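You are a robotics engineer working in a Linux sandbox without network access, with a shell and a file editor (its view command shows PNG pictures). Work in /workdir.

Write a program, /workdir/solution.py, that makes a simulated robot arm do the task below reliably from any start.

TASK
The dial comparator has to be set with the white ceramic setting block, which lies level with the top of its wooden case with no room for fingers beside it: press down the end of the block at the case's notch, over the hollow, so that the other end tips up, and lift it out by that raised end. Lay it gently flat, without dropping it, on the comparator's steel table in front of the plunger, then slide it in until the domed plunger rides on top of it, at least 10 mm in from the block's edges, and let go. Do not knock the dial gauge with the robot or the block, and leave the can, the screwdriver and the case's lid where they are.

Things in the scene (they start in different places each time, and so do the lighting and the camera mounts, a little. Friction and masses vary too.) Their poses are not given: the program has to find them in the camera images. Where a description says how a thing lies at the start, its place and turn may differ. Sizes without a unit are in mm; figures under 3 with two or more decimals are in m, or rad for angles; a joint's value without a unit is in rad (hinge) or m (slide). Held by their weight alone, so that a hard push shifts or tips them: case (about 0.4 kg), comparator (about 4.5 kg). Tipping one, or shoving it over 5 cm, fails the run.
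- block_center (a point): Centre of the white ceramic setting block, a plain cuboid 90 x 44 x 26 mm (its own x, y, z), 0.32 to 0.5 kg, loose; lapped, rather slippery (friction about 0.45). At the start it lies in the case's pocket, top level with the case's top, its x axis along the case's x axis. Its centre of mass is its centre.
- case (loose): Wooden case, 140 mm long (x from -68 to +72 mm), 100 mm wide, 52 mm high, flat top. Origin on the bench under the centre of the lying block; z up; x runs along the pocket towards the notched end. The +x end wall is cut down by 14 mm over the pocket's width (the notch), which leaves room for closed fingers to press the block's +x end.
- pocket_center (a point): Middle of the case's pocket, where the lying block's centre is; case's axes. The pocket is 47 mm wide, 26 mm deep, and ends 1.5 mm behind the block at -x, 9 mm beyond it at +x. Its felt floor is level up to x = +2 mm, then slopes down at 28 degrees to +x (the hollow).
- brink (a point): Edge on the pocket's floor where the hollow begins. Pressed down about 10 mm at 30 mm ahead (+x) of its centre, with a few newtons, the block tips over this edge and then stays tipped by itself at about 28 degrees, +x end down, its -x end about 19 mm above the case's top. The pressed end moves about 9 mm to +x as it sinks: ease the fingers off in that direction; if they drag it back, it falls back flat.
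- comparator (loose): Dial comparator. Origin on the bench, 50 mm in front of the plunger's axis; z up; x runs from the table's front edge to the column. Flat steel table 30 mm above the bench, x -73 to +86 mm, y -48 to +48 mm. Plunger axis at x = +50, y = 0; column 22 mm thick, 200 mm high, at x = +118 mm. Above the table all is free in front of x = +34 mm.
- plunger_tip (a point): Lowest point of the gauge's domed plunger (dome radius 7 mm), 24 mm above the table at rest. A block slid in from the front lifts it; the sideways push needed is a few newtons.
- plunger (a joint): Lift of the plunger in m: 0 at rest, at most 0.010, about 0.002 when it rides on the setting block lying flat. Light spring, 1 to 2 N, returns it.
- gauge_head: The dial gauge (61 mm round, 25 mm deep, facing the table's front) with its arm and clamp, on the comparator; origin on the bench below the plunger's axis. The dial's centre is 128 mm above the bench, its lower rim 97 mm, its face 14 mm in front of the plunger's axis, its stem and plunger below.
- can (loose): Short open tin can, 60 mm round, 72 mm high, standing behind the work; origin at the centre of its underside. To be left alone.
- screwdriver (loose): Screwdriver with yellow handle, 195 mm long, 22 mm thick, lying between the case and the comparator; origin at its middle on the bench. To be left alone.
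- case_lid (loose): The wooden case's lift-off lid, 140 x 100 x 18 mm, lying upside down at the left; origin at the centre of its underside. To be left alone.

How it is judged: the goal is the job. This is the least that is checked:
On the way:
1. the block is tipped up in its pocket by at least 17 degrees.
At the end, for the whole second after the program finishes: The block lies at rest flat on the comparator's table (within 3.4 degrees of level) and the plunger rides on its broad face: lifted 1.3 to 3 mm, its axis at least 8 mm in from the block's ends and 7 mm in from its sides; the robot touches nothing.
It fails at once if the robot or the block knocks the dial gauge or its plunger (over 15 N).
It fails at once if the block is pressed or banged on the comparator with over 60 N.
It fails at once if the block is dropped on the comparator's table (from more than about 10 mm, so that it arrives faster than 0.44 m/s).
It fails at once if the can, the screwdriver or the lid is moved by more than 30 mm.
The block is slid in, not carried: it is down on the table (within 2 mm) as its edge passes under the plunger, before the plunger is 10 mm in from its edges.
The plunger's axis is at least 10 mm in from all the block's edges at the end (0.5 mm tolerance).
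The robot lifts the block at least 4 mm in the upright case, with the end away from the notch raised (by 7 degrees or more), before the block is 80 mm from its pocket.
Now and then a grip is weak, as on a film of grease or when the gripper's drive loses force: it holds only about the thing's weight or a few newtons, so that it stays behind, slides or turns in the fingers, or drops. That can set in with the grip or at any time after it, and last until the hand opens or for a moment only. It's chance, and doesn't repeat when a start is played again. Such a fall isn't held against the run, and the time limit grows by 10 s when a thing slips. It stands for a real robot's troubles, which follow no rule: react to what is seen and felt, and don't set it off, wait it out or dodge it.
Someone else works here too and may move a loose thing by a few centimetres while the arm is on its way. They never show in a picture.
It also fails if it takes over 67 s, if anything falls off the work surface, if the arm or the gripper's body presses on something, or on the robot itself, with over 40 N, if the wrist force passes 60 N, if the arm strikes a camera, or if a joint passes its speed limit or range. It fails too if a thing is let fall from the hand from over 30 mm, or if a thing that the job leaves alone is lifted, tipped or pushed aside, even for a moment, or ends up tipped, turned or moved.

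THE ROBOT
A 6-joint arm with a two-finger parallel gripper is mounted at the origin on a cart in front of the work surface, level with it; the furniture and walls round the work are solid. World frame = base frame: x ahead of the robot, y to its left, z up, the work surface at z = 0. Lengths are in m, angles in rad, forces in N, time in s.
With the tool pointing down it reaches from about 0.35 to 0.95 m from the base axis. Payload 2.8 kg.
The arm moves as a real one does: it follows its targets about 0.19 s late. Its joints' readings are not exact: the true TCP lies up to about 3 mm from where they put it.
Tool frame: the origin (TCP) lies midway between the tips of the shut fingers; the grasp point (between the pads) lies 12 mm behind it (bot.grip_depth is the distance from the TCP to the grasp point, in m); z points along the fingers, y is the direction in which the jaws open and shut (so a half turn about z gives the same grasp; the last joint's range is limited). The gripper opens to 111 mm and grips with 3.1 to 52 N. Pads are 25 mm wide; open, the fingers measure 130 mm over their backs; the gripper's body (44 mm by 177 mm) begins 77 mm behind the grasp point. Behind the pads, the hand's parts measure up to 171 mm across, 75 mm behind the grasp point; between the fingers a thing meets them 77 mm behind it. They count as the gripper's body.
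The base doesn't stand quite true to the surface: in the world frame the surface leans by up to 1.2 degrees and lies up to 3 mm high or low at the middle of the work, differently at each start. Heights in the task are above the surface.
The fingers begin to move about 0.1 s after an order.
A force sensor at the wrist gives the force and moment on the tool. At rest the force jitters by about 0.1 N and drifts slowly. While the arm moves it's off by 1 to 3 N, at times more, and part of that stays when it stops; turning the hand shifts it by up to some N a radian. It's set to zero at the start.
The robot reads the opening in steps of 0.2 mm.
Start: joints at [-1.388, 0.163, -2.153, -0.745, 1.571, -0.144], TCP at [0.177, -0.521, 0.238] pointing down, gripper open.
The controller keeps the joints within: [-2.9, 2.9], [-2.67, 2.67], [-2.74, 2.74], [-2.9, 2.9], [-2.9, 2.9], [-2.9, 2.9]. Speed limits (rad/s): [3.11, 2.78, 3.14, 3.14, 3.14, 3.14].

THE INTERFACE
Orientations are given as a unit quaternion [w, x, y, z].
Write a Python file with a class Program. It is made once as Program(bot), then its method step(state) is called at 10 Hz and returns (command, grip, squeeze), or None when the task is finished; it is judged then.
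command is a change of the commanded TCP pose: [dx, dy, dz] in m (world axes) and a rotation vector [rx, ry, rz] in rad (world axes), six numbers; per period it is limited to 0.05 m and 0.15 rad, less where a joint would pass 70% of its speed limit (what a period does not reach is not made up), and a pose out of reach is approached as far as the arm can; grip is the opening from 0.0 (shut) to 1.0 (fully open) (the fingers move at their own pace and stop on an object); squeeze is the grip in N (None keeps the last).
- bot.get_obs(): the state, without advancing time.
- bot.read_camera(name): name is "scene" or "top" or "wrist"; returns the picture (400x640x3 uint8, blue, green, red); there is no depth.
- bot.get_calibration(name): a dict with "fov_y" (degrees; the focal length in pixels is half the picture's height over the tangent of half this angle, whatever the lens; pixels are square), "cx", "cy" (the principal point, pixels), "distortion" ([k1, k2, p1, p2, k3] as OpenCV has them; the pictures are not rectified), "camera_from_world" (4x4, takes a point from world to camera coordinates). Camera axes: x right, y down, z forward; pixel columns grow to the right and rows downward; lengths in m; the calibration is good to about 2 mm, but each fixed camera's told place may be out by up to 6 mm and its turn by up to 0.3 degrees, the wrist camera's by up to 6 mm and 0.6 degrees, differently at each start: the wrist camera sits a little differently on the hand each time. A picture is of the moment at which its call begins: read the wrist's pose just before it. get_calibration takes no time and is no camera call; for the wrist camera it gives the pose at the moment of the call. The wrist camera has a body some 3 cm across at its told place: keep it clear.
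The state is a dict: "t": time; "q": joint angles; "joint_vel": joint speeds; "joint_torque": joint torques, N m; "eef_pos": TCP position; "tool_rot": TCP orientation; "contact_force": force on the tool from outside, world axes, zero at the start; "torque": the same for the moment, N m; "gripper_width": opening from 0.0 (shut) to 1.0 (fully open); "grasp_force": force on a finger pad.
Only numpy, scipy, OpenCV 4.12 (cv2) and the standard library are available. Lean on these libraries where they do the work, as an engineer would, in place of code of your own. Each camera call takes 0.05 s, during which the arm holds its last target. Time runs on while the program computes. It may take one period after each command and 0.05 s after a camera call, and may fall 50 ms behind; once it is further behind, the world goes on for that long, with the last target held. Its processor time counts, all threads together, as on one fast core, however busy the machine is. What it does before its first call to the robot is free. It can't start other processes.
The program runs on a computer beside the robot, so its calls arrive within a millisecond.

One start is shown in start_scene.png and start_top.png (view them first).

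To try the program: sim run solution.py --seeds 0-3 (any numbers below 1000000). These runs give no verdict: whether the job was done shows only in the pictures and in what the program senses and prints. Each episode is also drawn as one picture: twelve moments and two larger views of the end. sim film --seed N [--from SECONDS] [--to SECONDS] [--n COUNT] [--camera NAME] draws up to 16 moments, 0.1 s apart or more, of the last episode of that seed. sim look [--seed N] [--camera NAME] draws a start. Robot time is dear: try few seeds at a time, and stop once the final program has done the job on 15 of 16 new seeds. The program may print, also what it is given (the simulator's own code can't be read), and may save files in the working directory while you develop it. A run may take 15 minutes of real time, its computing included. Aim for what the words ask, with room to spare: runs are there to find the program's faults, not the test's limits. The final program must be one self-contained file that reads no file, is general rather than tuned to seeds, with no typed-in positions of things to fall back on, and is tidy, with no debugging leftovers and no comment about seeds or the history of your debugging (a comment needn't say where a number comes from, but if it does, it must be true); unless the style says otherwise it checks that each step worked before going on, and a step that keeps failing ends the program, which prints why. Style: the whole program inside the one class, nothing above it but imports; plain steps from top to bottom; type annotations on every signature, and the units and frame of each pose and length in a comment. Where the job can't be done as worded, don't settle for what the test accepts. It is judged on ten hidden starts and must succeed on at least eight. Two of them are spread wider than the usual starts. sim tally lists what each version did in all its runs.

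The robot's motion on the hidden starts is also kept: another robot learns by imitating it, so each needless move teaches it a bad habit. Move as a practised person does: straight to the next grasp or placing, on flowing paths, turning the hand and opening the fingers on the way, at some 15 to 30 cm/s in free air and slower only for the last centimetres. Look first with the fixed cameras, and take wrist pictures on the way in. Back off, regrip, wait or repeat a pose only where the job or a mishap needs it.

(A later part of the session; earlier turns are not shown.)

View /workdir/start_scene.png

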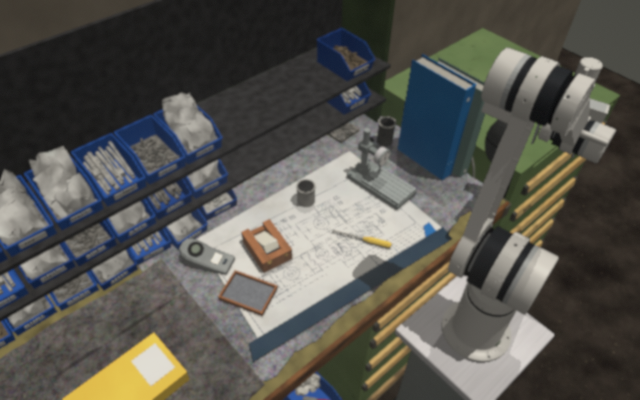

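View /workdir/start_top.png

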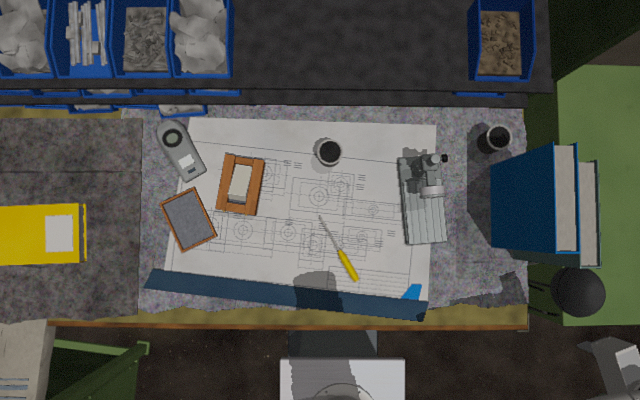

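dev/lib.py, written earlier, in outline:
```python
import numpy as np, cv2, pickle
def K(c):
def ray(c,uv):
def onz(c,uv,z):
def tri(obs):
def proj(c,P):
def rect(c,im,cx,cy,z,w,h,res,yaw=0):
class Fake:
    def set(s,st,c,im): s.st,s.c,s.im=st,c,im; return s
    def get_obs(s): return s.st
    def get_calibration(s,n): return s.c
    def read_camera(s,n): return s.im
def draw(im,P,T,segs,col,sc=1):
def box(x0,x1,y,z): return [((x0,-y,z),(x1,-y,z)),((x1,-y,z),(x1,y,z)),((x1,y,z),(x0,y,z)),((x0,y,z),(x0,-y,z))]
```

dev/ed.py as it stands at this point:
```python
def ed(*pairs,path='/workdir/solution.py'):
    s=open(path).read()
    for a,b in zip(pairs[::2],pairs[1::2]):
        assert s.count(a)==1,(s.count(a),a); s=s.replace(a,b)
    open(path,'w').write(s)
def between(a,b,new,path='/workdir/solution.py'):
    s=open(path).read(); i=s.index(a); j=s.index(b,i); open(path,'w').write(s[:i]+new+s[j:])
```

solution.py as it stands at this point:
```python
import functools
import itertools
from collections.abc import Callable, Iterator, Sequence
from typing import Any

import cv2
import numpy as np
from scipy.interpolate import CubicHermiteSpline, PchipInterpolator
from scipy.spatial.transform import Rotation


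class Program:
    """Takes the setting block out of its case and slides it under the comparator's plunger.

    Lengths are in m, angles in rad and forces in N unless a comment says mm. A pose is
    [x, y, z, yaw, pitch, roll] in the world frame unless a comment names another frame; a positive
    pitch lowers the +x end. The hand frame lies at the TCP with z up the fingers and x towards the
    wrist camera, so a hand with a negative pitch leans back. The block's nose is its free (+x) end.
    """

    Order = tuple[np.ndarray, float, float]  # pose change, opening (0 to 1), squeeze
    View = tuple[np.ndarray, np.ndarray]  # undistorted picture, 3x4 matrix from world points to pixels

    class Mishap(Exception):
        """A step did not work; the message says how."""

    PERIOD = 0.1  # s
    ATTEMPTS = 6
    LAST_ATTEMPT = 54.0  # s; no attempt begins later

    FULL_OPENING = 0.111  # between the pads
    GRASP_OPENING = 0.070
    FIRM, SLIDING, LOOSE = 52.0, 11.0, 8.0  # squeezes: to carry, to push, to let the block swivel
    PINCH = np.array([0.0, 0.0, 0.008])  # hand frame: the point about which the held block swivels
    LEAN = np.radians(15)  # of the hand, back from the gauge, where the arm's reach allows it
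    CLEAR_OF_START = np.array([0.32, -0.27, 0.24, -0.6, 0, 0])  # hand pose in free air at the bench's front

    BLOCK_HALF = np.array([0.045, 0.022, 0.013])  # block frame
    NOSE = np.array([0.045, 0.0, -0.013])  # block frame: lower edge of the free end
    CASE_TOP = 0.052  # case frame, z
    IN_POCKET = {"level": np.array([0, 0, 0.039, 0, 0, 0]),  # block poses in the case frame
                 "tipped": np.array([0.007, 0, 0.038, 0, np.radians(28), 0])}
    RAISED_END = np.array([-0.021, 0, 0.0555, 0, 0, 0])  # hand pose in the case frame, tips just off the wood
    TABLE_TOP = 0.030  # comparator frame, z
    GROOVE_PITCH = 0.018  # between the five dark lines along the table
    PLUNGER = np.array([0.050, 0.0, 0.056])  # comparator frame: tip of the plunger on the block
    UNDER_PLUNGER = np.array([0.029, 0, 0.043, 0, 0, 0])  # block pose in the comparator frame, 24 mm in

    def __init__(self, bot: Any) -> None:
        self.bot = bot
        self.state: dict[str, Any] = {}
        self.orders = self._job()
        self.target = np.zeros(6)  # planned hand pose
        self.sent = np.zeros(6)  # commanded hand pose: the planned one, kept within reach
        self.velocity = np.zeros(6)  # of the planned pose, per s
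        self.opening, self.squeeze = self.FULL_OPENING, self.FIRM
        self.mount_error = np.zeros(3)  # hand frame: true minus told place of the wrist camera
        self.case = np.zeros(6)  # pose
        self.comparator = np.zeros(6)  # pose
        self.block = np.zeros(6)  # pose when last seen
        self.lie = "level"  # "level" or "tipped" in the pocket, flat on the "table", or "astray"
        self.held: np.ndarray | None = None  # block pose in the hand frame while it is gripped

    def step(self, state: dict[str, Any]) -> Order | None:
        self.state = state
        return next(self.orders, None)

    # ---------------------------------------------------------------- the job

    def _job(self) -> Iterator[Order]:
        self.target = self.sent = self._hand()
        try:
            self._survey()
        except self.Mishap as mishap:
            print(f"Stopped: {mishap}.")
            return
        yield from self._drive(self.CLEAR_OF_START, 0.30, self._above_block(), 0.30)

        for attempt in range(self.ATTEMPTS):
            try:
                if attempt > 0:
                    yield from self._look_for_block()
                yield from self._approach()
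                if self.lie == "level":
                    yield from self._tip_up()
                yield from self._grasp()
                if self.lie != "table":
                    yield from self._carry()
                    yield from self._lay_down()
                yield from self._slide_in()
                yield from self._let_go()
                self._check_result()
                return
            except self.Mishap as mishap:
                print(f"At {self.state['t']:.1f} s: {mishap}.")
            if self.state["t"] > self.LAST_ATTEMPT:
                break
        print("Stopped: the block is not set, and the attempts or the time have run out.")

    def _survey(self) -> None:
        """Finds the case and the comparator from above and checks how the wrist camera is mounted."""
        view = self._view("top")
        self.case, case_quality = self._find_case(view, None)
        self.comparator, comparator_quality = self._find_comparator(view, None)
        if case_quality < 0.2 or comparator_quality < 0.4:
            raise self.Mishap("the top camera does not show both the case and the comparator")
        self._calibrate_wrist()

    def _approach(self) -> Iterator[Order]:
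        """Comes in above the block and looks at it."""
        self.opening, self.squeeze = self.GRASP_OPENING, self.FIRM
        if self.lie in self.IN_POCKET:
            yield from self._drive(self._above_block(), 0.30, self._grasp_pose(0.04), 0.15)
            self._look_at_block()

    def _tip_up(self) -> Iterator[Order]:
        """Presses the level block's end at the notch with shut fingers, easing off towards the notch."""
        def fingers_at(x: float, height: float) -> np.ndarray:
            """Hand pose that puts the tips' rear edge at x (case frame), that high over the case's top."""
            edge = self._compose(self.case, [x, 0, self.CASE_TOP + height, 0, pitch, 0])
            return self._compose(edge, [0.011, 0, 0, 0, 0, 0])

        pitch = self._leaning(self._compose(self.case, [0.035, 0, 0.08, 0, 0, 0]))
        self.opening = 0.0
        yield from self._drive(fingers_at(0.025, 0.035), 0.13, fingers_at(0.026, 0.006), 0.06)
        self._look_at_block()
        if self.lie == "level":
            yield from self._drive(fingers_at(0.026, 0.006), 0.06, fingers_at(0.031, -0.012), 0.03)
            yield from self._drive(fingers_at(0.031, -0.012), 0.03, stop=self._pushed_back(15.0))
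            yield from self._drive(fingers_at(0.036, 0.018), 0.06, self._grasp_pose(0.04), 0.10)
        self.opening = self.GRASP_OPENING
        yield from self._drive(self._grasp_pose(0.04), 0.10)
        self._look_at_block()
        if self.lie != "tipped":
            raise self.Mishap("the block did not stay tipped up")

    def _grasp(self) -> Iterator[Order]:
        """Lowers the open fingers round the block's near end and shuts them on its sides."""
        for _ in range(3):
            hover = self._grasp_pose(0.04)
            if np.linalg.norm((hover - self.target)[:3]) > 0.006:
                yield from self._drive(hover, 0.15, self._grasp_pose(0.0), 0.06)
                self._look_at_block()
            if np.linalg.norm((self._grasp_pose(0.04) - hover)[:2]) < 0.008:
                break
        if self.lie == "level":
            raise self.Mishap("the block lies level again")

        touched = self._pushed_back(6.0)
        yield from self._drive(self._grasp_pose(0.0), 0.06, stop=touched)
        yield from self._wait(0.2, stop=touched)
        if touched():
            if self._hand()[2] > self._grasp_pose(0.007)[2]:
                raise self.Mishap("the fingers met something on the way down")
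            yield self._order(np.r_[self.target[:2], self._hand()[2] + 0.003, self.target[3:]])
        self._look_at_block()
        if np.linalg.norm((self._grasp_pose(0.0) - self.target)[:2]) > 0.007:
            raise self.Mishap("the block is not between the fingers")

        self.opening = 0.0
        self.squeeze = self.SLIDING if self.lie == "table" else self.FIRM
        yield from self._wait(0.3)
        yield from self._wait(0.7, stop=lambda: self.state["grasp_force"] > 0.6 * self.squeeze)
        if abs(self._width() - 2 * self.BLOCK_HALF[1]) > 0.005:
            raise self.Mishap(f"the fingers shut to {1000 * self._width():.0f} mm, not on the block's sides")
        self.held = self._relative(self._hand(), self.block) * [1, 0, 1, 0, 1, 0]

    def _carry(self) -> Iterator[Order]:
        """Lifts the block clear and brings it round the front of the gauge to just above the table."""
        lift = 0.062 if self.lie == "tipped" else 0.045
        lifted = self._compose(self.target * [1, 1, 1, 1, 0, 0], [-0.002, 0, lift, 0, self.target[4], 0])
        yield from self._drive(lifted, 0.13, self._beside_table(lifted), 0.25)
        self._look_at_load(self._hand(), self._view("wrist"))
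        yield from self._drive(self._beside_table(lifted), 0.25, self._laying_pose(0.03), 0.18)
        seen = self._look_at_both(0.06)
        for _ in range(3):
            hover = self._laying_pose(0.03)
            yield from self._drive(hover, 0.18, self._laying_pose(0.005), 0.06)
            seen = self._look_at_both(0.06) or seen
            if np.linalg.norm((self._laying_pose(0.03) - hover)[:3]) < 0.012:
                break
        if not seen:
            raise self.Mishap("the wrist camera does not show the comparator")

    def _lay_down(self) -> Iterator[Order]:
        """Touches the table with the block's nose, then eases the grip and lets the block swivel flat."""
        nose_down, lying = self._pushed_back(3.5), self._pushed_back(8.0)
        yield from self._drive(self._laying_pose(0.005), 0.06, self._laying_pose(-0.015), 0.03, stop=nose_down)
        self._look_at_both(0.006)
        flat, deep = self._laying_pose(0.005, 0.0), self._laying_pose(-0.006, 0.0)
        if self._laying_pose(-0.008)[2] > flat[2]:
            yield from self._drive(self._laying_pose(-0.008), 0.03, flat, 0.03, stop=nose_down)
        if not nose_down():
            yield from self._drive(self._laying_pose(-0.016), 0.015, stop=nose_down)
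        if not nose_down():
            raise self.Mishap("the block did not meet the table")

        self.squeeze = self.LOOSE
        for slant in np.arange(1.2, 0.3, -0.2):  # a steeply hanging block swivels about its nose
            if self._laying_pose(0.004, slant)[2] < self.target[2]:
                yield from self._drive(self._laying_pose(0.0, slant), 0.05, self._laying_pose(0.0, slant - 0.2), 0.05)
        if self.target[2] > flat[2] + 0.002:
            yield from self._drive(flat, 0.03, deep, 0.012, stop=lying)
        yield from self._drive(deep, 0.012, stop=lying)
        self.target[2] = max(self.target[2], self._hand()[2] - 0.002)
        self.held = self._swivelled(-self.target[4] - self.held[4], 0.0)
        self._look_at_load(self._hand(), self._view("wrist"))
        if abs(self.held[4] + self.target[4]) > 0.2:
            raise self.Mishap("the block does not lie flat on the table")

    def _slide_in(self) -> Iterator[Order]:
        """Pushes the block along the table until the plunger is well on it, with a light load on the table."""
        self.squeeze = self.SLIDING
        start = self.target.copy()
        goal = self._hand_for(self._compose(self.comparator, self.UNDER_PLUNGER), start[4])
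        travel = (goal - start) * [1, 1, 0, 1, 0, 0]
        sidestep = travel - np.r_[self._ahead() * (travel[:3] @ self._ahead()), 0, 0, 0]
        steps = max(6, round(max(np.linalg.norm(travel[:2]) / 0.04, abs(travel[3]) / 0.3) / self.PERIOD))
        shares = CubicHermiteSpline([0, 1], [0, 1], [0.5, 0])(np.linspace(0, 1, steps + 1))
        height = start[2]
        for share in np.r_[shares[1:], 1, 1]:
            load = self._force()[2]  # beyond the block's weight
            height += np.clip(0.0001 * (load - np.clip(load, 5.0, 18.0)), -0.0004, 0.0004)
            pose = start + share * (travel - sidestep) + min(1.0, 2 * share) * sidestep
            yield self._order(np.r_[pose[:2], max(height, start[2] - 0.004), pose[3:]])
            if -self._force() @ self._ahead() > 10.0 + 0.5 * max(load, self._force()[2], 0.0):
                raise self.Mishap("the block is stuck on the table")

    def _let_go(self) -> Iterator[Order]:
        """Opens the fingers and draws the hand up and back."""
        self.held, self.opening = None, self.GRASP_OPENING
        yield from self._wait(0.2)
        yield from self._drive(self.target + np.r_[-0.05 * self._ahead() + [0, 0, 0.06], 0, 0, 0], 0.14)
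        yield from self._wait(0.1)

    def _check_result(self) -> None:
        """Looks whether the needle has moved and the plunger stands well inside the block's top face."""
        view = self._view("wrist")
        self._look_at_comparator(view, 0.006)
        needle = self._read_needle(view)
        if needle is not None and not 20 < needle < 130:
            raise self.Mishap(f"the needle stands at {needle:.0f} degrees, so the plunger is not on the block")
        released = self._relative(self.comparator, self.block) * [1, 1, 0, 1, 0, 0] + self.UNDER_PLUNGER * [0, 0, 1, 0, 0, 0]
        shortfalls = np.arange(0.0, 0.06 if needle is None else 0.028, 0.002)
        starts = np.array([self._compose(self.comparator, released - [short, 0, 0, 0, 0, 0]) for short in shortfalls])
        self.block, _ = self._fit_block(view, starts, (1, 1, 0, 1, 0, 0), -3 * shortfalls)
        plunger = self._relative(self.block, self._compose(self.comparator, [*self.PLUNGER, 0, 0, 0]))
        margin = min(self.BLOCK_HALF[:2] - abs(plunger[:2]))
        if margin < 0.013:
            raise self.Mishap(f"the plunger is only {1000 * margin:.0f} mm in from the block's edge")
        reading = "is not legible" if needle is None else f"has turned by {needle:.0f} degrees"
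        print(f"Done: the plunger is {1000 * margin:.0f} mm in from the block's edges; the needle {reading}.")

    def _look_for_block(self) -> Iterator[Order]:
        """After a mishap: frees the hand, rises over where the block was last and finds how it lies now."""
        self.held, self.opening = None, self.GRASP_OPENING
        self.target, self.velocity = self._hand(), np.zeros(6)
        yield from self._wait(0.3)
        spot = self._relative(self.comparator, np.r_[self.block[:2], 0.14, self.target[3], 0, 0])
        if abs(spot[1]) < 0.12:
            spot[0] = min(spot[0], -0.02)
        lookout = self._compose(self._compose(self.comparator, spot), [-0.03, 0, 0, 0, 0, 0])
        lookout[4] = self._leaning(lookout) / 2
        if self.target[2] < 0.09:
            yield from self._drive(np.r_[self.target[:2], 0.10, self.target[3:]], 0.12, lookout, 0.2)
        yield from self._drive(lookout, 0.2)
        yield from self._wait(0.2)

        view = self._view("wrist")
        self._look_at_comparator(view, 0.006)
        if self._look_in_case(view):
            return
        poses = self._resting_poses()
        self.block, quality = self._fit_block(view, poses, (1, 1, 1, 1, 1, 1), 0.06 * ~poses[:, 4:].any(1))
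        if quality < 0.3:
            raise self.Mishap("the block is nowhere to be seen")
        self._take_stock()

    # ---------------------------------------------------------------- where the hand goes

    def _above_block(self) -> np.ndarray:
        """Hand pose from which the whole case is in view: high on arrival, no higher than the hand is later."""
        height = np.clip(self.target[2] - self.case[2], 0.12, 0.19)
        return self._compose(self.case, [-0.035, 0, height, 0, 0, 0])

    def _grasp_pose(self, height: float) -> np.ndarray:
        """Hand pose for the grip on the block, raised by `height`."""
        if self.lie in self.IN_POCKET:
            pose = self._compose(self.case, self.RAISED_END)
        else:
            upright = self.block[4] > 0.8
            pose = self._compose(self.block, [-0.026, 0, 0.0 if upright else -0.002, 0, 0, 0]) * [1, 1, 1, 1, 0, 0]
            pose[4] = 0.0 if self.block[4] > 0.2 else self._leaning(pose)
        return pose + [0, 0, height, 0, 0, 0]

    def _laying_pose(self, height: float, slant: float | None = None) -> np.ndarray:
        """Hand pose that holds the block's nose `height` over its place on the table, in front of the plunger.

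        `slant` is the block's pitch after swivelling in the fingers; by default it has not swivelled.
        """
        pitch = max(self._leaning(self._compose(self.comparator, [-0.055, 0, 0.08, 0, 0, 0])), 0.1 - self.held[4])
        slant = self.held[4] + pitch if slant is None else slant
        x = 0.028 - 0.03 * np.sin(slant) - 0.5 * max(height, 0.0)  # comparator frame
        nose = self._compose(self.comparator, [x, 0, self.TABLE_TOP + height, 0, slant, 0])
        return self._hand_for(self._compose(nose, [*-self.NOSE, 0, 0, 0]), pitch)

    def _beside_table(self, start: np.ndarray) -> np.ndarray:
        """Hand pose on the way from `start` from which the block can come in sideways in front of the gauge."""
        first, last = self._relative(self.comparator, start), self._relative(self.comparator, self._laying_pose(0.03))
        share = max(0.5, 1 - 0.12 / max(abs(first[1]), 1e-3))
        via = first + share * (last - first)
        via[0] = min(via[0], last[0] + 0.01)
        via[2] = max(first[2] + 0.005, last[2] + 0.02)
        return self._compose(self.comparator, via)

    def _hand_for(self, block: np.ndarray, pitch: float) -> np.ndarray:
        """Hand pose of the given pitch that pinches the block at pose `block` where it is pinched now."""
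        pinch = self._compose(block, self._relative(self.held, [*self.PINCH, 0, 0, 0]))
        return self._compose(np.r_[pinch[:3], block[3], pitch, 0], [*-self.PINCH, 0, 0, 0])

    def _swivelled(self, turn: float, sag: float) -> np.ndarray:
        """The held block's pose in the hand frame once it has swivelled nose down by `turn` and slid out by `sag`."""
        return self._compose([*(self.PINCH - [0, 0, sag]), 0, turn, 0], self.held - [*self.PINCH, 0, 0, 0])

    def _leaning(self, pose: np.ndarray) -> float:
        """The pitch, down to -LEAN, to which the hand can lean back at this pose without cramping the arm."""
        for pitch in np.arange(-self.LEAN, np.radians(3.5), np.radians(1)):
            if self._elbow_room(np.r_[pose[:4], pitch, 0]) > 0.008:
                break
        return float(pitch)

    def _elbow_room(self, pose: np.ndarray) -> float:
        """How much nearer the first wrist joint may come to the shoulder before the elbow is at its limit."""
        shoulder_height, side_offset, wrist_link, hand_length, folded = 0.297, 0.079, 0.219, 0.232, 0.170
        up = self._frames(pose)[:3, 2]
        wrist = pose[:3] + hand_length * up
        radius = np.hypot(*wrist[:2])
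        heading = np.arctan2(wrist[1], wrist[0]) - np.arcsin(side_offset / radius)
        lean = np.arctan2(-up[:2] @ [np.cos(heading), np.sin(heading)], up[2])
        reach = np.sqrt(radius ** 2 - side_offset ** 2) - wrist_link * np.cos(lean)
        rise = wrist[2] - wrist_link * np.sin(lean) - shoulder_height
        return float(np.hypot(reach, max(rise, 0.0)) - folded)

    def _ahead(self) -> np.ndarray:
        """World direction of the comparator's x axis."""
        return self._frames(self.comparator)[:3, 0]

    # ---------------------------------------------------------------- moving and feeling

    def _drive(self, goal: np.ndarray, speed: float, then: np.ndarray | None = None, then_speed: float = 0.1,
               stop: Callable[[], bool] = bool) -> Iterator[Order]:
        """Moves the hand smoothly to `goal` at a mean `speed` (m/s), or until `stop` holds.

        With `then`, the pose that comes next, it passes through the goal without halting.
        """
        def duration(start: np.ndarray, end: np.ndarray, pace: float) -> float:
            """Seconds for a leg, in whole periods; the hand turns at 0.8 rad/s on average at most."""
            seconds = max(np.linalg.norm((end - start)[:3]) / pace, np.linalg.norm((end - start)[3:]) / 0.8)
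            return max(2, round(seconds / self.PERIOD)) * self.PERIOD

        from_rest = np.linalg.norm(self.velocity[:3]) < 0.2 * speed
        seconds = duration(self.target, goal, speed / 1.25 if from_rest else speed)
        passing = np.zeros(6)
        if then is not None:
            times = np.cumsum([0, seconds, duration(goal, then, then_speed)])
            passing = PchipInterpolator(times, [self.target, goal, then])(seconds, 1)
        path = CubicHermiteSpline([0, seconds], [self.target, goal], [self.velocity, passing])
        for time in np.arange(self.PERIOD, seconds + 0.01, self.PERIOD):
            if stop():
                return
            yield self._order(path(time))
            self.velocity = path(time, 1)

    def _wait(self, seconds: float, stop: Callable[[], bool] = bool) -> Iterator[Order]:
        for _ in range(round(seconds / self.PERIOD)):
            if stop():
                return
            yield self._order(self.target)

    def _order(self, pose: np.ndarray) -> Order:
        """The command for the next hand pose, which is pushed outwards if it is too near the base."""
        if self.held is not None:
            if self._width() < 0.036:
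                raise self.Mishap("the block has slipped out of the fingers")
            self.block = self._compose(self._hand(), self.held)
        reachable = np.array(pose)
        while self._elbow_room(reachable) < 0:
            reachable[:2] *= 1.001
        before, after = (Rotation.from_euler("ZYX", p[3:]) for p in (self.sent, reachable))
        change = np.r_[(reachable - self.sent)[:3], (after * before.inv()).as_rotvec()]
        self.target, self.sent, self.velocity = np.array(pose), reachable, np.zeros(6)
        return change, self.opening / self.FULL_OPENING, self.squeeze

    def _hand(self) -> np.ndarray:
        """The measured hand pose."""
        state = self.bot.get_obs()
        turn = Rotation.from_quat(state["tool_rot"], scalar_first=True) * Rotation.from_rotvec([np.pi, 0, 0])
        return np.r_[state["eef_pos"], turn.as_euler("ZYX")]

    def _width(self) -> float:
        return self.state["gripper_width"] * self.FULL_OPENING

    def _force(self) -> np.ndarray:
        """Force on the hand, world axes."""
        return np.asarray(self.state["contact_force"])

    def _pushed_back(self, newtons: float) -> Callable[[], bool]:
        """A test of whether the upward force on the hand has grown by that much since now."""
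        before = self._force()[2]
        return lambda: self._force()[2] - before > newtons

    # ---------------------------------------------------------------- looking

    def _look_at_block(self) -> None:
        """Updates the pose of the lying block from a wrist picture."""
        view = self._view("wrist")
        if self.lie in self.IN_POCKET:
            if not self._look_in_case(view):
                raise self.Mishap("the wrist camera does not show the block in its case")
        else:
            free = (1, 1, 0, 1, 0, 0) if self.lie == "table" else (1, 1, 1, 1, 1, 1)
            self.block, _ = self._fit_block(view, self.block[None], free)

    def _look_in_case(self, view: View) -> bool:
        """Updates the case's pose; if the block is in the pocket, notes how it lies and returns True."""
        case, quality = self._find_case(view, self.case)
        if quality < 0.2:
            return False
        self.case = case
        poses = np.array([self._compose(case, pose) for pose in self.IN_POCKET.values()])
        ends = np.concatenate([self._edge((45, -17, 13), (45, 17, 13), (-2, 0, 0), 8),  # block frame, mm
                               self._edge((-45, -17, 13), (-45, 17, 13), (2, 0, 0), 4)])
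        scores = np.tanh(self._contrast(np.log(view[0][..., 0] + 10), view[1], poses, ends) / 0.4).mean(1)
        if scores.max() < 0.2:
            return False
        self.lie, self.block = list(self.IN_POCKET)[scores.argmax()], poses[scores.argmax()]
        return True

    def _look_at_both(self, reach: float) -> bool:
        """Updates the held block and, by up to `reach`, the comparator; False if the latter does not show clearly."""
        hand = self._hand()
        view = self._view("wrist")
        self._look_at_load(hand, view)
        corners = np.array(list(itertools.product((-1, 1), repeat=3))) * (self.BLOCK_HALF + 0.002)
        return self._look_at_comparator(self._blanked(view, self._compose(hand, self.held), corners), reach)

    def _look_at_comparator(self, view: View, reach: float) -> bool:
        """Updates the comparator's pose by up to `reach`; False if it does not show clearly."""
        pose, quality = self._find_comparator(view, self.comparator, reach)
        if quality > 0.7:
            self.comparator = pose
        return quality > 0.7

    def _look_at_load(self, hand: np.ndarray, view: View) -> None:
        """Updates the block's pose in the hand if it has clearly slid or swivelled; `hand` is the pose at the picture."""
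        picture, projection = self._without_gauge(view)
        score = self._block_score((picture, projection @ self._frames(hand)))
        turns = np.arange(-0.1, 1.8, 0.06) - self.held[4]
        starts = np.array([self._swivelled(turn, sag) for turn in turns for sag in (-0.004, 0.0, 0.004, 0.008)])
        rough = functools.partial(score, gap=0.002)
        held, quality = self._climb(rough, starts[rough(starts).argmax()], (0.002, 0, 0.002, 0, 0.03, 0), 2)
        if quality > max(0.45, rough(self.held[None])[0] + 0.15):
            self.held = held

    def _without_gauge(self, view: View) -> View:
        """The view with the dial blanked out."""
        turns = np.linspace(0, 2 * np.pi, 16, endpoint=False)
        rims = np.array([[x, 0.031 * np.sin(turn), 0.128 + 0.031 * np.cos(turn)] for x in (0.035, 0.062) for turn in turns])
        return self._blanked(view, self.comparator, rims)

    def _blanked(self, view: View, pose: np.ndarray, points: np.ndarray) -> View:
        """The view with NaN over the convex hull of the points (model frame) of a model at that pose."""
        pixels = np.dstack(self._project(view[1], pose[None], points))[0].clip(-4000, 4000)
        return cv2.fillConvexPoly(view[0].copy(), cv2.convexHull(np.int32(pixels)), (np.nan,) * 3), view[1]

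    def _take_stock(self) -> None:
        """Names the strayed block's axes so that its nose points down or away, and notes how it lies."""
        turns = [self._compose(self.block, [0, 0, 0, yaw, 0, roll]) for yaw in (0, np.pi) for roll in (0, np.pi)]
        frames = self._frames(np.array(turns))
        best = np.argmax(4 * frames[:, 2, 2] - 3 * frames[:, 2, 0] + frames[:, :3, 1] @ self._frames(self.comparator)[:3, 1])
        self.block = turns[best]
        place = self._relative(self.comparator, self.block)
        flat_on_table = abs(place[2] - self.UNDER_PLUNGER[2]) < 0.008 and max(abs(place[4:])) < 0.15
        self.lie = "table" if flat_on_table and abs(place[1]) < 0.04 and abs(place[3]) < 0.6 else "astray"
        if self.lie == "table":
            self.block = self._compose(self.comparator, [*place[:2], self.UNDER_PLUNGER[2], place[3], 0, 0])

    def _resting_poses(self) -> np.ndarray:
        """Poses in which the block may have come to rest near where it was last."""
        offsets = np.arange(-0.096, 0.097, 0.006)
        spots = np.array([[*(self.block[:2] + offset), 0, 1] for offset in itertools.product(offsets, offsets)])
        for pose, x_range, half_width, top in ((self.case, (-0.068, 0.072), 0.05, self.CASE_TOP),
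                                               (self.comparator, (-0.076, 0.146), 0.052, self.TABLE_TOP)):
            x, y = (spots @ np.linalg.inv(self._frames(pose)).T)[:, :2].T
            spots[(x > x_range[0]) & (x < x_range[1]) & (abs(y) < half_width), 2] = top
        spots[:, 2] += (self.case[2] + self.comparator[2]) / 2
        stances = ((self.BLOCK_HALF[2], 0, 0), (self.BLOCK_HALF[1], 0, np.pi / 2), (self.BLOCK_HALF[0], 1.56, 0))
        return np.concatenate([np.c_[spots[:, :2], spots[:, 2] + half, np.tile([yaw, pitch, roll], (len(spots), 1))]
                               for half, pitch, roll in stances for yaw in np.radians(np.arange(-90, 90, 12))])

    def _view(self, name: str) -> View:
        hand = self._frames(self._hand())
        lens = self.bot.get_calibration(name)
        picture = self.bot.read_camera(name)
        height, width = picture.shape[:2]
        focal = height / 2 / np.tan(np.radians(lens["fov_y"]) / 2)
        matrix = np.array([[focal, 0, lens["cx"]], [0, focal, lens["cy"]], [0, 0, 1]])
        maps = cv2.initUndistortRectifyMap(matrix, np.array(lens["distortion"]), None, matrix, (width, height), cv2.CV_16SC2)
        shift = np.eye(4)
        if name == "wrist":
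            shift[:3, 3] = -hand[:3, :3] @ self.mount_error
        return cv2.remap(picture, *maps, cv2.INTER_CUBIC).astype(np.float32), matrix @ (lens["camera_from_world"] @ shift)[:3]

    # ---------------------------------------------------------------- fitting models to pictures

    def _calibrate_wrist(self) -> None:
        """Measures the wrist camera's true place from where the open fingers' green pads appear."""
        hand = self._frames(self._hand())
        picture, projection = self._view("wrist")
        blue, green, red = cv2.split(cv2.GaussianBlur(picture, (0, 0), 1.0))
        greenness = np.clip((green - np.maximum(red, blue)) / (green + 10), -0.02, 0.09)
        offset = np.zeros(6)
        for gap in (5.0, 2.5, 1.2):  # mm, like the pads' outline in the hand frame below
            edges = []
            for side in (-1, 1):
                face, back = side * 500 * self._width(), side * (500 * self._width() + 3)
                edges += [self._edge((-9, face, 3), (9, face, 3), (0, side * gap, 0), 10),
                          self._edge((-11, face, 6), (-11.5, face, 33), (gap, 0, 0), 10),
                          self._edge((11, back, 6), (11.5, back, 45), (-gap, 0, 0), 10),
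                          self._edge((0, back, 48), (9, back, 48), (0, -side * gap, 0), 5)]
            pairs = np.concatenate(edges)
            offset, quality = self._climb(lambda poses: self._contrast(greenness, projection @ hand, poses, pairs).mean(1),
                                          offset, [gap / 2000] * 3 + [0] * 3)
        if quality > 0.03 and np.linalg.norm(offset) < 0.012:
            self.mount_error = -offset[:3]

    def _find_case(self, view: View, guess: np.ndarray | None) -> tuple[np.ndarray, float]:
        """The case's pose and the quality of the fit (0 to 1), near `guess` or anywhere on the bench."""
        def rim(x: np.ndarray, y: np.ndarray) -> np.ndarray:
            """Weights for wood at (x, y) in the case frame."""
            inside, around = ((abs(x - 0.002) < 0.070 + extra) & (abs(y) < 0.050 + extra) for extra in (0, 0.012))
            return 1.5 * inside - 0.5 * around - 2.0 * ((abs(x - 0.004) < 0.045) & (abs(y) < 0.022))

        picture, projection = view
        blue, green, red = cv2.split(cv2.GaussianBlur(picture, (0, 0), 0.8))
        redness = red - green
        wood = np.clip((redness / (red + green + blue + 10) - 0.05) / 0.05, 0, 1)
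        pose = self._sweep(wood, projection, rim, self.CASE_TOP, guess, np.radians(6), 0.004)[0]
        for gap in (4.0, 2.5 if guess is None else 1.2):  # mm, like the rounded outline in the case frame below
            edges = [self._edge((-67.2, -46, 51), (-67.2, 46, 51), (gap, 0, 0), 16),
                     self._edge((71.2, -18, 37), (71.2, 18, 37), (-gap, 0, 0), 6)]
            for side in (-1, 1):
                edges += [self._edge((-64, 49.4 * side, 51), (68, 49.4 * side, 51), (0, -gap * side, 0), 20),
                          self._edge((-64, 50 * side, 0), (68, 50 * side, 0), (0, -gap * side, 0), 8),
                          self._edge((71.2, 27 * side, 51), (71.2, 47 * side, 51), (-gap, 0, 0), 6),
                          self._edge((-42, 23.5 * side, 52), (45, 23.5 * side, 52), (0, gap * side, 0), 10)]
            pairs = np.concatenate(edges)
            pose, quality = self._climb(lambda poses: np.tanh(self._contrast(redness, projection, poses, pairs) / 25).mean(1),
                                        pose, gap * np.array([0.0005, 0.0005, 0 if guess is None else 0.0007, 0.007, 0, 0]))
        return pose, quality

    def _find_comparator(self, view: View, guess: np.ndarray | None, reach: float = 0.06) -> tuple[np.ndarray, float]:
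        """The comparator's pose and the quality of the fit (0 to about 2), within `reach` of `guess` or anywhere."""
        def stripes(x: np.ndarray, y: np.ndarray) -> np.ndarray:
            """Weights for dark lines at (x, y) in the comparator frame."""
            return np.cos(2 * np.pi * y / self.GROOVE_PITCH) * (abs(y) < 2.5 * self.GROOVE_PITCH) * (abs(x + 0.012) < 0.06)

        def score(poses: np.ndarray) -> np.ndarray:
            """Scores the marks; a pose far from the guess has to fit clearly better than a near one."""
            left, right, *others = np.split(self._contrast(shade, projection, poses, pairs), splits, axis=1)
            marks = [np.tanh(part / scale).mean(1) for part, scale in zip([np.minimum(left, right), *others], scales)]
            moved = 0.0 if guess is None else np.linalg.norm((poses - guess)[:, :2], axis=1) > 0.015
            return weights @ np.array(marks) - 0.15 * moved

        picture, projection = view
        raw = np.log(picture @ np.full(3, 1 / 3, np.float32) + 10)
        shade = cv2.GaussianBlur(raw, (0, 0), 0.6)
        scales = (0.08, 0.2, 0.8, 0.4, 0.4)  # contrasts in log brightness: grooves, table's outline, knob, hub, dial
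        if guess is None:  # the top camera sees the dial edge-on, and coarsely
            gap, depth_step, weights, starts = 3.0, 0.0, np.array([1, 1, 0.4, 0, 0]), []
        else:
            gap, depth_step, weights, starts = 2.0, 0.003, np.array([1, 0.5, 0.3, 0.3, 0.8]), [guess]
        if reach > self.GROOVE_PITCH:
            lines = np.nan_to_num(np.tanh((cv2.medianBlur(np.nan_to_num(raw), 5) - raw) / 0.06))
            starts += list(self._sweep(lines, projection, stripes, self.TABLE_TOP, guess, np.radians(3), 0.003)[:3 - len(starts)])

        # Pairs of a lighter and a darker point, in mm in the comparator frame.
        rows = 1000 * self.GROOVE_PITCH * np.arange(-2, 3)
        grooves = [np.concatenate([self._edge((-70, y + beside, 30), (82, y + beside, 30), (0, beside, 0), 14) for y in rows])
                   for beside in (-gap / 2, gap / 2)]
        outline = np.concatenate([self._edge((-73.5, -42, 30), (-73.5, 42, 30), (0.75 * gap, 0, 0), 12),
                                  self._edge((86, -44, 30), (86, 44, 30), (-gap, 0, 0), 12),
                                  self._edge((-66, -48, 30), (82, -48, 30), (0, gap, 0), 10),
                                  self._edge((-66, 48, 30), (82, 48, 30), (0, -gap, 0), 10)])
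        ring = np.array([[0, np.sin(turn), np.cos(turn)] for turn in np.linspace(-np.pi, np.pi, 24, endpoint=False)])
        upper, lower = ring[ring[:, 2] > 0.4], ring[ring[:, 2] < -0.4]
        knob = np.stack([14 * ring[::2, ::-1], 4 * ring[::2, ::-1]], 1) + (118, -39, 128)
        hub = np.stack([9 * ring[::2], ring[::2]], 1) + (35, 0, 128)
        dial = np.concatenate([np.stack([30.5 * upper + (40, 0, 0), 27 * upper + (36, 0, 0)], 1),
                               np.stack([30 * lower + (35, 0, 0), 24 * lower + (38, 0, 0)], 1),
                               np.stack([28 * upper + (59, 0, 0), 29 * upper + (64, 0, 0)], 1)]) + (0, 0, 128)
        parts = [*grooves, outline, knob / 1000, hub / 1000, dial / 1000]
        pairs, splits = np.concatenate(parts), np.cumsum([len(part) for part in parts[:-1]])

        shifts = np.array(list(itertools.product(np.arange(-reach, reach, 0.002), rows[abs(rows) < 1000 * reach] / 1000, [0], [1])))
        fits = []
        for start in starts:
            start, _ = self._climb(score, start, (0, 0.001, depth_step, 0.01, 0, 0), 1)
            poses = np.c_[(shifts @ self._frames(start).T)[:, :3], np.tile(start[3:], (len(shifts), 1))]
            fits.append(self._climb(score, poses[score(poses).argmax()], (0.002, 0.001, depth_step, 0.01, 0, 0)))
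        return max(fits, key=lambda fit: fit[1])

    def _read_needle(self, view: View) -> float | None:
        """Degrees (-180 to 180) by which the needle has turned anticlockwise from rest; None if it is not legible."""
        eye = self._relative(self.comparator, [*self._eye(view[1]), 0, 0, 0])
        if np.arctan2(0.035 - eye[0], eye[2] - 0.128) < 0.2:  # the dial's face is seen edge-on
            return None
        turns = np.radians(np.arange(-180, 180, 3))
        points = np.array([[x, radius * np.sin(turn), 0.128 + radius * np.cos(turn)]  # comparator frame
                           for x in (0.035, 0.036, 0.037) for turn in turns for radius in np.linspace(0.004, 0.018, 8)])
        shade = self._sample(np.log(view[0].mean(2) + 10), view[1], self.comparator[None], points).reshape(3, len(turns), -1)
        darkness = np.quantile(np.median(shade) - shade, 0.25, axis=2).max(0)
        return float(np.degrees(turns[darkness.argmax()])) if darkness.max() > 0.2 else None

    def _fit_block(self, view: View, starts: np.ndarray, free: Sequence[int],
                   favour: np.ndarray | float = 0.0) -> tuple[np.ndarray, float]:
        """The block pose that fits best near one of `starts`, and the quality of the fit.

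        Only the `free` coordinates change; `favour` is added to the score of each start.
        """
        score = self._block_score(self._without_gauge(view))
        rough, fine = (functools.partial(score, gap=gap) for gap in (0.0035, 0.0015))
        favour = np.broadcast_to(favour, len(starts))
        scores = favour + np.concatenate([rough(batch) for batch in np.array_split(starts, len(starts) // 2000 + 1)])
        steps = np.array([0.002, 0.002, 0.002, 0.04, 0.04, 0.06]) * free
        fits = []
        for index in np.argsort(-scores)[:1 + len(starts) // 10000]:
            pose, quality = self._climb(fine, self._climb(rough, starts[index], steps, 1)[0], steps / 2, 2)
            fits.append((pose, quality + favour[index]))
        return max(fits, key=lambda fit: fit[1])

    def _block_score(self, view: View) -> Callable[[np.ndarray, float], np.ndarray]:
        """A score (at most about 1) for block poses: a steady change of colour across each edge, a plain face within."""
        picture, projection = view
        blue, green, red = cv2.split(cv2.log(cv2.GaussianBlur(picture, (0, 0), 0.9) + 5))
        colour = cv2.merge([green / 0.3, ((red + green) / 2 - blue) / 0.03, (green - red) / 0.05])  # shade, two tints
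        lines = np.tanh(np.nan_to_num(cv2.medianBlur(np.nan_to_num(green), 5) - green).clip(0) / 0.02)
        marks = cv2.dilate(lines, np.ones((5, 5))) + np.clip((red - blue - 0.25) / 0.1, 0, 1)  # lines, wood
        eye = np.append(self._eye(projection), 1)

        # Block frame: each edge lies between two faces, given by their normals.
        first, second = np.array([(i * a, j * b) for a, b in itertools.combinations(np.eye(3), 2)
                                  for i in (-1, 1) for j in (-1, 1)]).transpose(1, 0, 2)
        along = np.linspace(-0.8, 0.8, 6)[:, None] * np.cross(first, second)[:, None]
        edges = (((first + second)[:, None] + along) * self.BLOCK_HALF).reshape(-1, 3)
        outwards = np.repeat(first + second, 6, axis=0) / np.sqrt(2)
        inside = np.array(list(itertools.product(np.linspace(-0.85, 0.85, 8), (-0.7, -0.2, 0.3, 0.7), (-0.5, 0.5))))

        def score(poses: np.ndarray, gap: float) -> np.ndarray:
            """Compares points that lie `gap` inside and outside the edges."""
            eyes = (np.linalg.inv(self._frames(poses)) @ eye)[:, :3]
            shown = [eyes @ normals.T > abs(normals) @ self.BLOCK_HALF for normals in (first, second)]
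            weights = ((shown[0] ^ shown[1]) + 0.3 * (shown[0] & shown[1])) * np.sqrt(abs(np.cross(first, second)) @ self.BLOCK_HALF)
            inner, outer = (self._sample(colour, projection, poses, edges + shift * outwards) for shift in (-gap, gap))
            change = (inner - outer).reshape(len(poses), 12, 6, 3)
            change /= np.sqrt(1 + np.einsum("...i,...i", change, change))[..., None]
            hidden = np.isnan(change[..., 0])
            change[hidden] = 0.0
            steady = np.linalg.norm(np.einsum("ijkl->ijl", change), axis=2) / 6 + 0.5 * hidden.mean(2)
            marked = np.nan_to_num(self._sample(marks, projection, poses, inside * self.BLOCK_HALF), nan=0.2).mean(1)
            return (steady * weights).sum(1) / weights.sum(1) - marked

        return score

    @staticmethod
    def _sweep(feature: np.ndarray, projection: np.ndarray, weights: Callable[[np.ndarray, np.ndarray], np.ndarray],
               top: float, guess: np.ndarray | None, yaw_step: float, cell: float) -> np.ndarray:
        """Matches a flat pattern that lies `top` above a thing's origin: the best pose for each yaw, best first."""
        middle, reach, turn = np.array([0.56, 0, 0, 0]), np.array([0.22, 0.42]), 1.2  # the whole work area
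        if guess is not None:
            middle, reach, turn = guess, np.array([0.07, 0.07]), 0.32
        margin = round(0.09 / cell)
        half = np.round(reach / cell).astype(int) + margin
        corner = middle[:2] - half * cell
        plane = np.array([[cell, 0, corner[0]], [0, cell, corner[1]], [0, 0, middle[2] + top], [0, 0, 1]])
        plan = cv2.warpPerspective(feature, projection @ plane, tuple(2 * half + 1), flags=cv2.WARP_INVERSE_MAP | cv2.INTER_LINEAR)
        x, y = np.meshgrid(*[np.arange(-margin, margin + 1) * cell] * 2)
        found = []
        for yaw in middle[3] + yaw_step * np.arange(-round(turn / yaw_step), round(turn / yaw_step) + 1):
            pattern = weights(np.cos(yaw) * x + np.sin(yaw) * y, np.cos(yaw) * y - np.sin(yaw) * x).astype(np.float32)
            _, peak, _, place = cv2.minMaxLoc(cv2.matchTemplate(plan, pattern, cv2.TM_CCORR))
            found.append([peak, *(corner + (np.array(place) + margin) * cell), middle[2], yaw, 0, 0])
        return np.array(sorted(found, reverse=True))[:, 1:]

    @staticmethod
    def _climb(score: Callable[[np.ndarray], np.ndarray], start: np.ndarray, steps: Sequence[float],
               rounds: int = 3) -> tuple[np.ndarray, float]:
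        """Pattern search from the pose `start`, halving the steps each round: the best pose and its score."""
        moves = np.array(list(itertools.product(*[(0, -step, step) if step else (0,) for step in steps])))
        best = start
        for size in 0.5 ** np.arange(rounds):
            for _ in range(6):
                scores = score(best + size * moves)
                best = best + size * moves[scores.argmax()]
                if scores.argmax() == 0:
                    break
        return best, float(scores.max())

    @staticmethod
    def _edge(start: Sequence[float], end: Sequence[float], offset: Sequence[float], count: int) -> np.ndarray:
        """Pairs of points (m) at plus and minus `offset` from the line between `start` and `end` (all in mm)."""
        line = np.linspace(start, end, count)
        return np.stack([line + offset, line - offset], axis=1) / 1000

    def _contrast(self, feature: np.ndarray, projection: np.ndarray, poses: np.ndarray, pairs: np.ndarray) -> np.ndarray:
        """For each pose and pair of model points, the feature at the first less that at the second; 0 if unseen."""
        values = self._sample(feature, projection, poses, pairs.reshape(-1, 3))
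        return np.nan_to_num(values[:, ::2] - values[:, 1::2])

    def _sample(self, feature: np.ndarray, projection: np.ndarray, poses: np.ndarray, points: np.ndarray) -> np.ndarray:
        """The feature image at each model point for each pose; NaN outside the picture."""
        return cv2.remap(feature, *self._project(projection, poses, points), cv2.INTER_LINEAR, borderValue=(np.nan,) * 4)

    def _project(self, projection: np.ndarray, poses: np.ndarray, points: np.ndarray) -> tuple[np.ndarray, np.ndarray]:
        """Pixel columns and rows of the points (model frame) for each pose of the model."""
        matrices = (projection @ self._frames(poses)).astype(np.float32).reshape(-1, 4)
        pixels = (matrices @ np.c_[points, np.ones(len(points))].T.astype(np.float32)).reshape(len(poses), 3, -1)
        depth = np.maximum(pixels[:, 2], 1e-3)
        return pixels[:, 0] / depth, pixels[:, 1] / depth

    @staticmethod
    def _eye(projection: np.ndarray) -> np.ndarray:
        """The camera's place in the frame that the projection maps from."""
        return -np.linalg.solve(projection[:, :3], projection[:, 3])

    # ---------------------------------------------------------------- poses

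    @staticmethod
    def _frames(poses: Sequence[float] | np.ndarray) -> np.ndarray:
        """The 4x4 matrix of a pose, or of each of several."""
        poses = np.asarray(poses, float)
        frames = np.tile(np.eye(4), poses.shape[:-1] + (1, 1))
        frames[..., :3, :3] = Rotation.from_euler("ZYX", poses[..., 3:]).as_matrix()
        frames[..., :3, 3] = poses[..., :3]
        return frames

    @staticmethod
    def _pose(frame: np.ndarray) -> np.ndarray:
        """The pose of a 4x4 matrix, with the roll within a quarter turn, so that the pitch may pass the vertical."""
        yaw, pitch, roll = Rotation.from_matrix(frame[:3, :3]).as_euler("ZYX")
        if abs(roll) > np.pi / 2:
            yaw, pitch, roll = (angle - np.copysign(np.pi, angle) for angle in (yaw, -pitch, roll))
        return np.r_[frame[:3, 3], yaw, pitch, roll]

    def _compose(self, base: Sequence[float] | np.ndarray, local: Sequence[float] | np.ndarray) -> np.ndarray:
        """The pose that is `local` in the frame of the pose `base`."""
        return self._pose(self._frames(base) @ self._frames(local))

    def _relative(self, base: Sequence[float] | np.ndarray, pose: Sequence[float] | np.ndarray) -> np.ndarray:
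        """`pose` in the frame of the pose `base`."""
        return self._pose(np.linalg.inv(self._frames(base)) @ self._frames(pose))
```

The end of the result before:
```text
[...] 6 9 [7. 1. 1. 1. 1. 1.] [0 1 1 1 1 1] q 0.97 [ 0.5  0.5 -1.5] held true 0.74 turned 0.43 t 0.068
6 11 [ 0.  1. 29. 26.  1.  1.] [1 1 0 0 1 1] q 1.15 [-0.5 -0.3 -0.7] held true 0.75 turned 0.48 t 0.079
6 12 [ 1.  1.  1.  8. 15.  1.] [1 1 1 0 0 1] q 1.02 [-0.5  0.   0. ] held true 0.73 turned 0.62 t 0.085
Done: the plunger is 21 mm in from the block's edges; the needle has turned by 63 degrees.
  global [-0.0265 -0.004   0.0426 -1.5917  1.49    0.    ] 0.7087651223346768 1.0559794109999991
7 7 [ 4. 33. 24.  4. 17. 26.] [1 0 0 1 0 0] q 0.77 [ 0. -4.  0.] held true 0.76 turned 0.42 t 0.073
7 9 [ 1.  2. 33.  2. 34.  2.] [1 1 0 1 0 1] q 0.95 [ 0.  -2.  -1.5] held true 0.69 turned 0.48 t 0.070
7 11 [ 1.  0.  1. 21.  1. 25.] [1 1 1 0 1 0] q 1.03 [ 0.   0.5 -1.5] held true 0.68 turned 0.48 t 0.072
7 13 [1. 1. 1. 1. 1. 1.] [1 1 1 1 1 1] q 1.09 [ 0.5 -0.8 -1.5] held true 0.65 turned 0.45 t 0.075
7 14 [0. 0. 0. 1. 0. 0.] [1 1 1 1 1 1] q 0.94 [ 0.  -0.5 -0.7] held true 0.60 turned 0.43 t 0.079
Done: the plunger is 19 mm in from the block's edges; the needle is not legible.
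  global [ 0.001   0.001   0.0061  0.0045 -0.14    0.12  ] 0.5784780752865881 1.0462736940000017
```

```bash
cd /workdir; cat > dev/t8.py <<'E'
from lib import *
import sys,time; sys.path.insert(0,'.')
from solution import Program
cv2.setNumThreads(1)
f=Fake();g=Program(f);rng=np.random.default_rng(0)
runs={4:(7,9,10),5:(7,9,10),6:(9,11,12),7:(7,9,11,13,14)};N=[]
for r,idx in runs.items():
    log,p=load(r)
    last=next((i for i in range(6,len(p)) if p[i][4]['held'] is None and p[i-1][4]['held'] is not None),len(p)-1)
    ref=p[last][4]['comp']
    for i in idx:
        f.set(*p[i][1:4]);e=p[i][4];g.state=p[i][1];g.mount_error=e['mount']
        corners=np.array([[a,b,c] for a in(-1,1) for b in(-1,1) for c in(-1,1)])*(g.BLOCK_HALF+.002)
        v=g._blanked(g._view('wrist'),g._compose(g._hand(),e['held']),corners);o=[]
        for k in range(10):
            d=np.r_[rng.uniform(-1,1,4)*[.03,.03,.006,.12],0,0]
            t=time.process_time();k,q=g._find_comparator(v,ref+d);t=time.process_time()-t
            er=np.linalg.norm((k-ref)[:2])*1e3;N.append((er,q,t))
            if er>5: print(r,i,'d',(d[:4]*1e3).round(),'err',((k-ref)[:4]*1e3).round(),round(q,2))
N=np.array(N);ok=N[:,0]<5;print(ok.mean(),np.sort(N[ok,1])[:15],N[:,2].mean())
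E
OMP_NUM_THREADS=1 python3 dev/t8.py
```

```text
4 10 d [ -5.  14.   3. 104.] err [ -7.  13.   2. 106.] 0.19
4 10 d [ 13. -29.   3.   3.] err [-10. -13.   1.   8.] 0.33
5 9 d [ 17. -11.  -3.  87.] err [11.  1.  1. -7.] 0.45
6 9 d [19.  6.  2. 99.] err [ 10.   2. -12. 132.] 0.28
6 9 d [ -6. -30.   3.  84.] err [ -8. -24.  13. -10.] 0.37
6 11 d [ 0. 15.  5. -6.] err [-9. 13.  5. -3.] 0.36
6 11 d [   4.  -24.   -1. -102.] err [19. -0.  0.  2.] 0.51
6 11 d [24.  5. -6. 51.] err [18. -0. -0.  3.] 0.66
6 12 d [-29.  13.   3.  35.] err [-7. 14. -2. -2.] 0.27
6 12 d [  5.  12.  -4. -45.] err [  3.  14. -24. -95.] 0.27
6 12 d [ 13.  24.  -2. -63.] err [  8.  24.  -4. -10.] 0.16
7 9 d [  2. -16.   3. -79.] err [  1. -15.   3.  -9.] 0.6
7 11 d [11. -8.  1. 15.] err [ -0. -11.   9.  -7.] 0.62
7 11 d [ 17.   6.  -4. -92.] err [  3.   4. -20.  -4.] 0.7
7 11 d [  3. -18.  -5.  66.] err [  0. -12.   8.  -7.] 0.62
7 14 d [ -4.  16.   1. -42.] err [ -2.  15.  13. -22.] 0.41
7 14 d [ 22. -11.   0.  23.] err [  0. -13.   7.  -7.] 0.45
7 14 d [ 13. -21.  -3.  55.] err [  1. -21.   5.  65.] 0.42
0.8714285714285714 [0.4305 0.4386 0.4874 0.5808 0.6127 0.619  0.6208 0.621  0.6212 0.6214 0.6223 0.6225 0.6226 0.6226 0.6228] 0.040755303278571436
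```

```bash
cd /workdir; cat > dev/e4.py <<'E'
from ed import *
between('    def _find_comparator','    def _read_needle','''    def _find_comparator(self, view: View, guess: np.ndarray | None, reach: float = 0.06) -> tuple[np.ndarray, float]:
        """The comparator's pose and the quality of the fit (0 to about 2), within `reach` of `guess` or anywhere."""
        def stripes(x: np.ndarray, y: np.ndarray) -> np.ndarray:
            """Weights for dark lines at (x, y) in the comparator frame."""
            return np.cos(2 * np.pi * y / self.GROOVE_PITCH) * (abs(y) < 2.5 * self.GROOVE_PITCH) * (abs(x + 0.012) < 0.06)

        def shown(mark: str, poses: np.ndarray, contrast: float) -> np.ndarray:
            """How clearly (-1 to 1) a mark shows for each pose, given its usual contrast in log brightness."""
            return np.tanh(self._contrast(shade, projection, poses, marks[mark]) / contrast)

        def score(poses: np.ndarray) -> np.ndarray:
            grooves = np.minimum(*np.split(shown("grooves", poses, 0.08), 2, axis=1)).mean(1)
            outline, knob = shown("outline", poses, 0.2).mean(1), shown("knob", poses, 0.8).mean(1)
            if guess is None:  # the top camera sees the dial edge-on
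                return grooves + outline + 0.4 * knob
            return grooves + 0.5 * outline + 0.3 * knob + shown("dial", poses, 0.4).mean(1)

        def shifted(pose: np.ndarray, xs: Sequence[float], ys: Sequence[float], turns: Sequence[float] = (0.0,)) -> np.ndarray:
            """Poses shifted in the comparator frame and turned about the plunger's axis."""
            x, y, turn = np.array(list(itertools.product(xs, ys, turns))).T
            local = np.c_[x + self.PLUNGER[0] * (1 - np.cos(turn)), y - self.PLUNGER[0] * np.sin(turn), 0 * x]
            return pose + np.c_[local @ self._frames(pose)[:3, :3].T, turn, 0 * x, 0 * x]

        picture, projection = view
        raw = np.log(picture @ np.full(3, 1 / 3, np.float32) + 10)
        shade = cv2.GaussianBlur(raw, (0, 0), 0.6)
        marks = self._comparator_marks(3.0 if guess is None else 2.0)
        steps = np.array([0.002, 0.001, 0.0 if guess is None else 0.003, 0.01, 0, 0])
        along = np.arange(-reach, reach, 0.002)
        groups = []
        if reach > self.GROOVE_PITCH:  # start from the grooves, which leave the place along them open
            lines = np.nan_to_num(np.tanh((cv2.medianBlur(np.nan_to_num(raw), 5) - raw) / 0.06))
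            for start in self._sweep(lines, projection, stripes, self.TABLE_TOP, guess, np.radians(3), 0.003)[:3 if guess is None else 1]:
                start, _ = self._climb(score, start, steps * [0, 1, 1, 1, 0, 0], 1)
                groups.append(shifted(start, along, self.GROOVE_PITCH * np.arange(-2, 3)))
        if guess is not None:  # start from the guess, and from the dial, which leaves the turn open
            groups.append(shifted(guess, np.arange(-0.004, 0.005, 0.002), np.arange(-0.004, 0.005, 0.001), (-0.02, 0, 0.02)))
            poses = shifted(guess, along, along)
            dial = poses[shown("dial", poses, 0.4).mean(1).argmax()]
            groups.append(shifted(dial, [0.0], np.arange(-0.004, 0.005, 0.001), np.arange(-3 * reach, 3 * reach, 0.012)))
        return max((self._climb(score, poses[score(poses).argmax()], steps) for poses in groups), key=lambda fit: fit[1])

    def _comparator_marks(self, gap: float) -> dict[str, np.ndarray]:
        """Pairs of a lighter and a darker point in the comparator frame; `gap` and the figures below are in mm."""
        rows = 1000 * self.GROOVE_PITCH * np.arange(-2, 3)
        ring = np.array([[0, np.sin(turn), np.cos(turn)] for turn in np.linspace(-np.pi, np.pi, 24, endpoint=False)])
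        upper, lower = ring[ring[:, 2] > 0.4], ring[ring[:, 2] < -0.4]
        dial = [(30.5 * upper + (40, 0, 0), 27 * upper + (36, 0, 0)),  # bezel and face
                (30 * lower + (35, 0, 0), 24 * lower + (38, 0, 0)),  # table and face
                (28 * upper + (59, 0, 0), 29 * upper + (64, 0, 0)),  # body and what is behind it
                (9 * ring[::3] + (35.5, 0, 0), ring[::3] + (35.5, 0, 0))]  # face and hub
        return {"grooves": np.concatenate([self._edge((-70, y + side, 30), (82, y + side, 30), (0, side, 0), 14)
                                           for side in (-gap / 2, gap / 2) for y in rows]),
                "outline": np.concatenate([self._edge((-73.5, -42, 30), (-73.5, 42, 30), (0.75 * gap, 0, 0), 12),
                                           self._edge((86, -44, 30), (86, 44, 30), (-gap, 0, 0), 12),
                                           self._edge((-66, -48, 30), (82, -48, 30), (0, gap, 0), 10),
                                           self._edge((-66, 48, 30), (82, 48, 30), (0, -gap, 0), 10)]),
                "knob": (np.stack([14 * ring[::2, ::-1], 4 * ring[::2, ::-1]], axis=1) + (118, -39, 128)) / 1000,
                "dial": (np.concatenate([np.stack(pair, axis=1) for pair in dial]) + (0, 0, 128)) / 1000}

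''')
E
python3 dev/e4.py; OMP_NUM_THREADS=1 python3 dev/t8.py
```

```text
1.0 [0.7091 0.7111 0.7146 0.7168 0.7169 0.7172 0.7173 0.7185 0.7188 0.7189 0.8363 0.8366 0.8367 0.8369 0.8374] 0.054948922114285724
```

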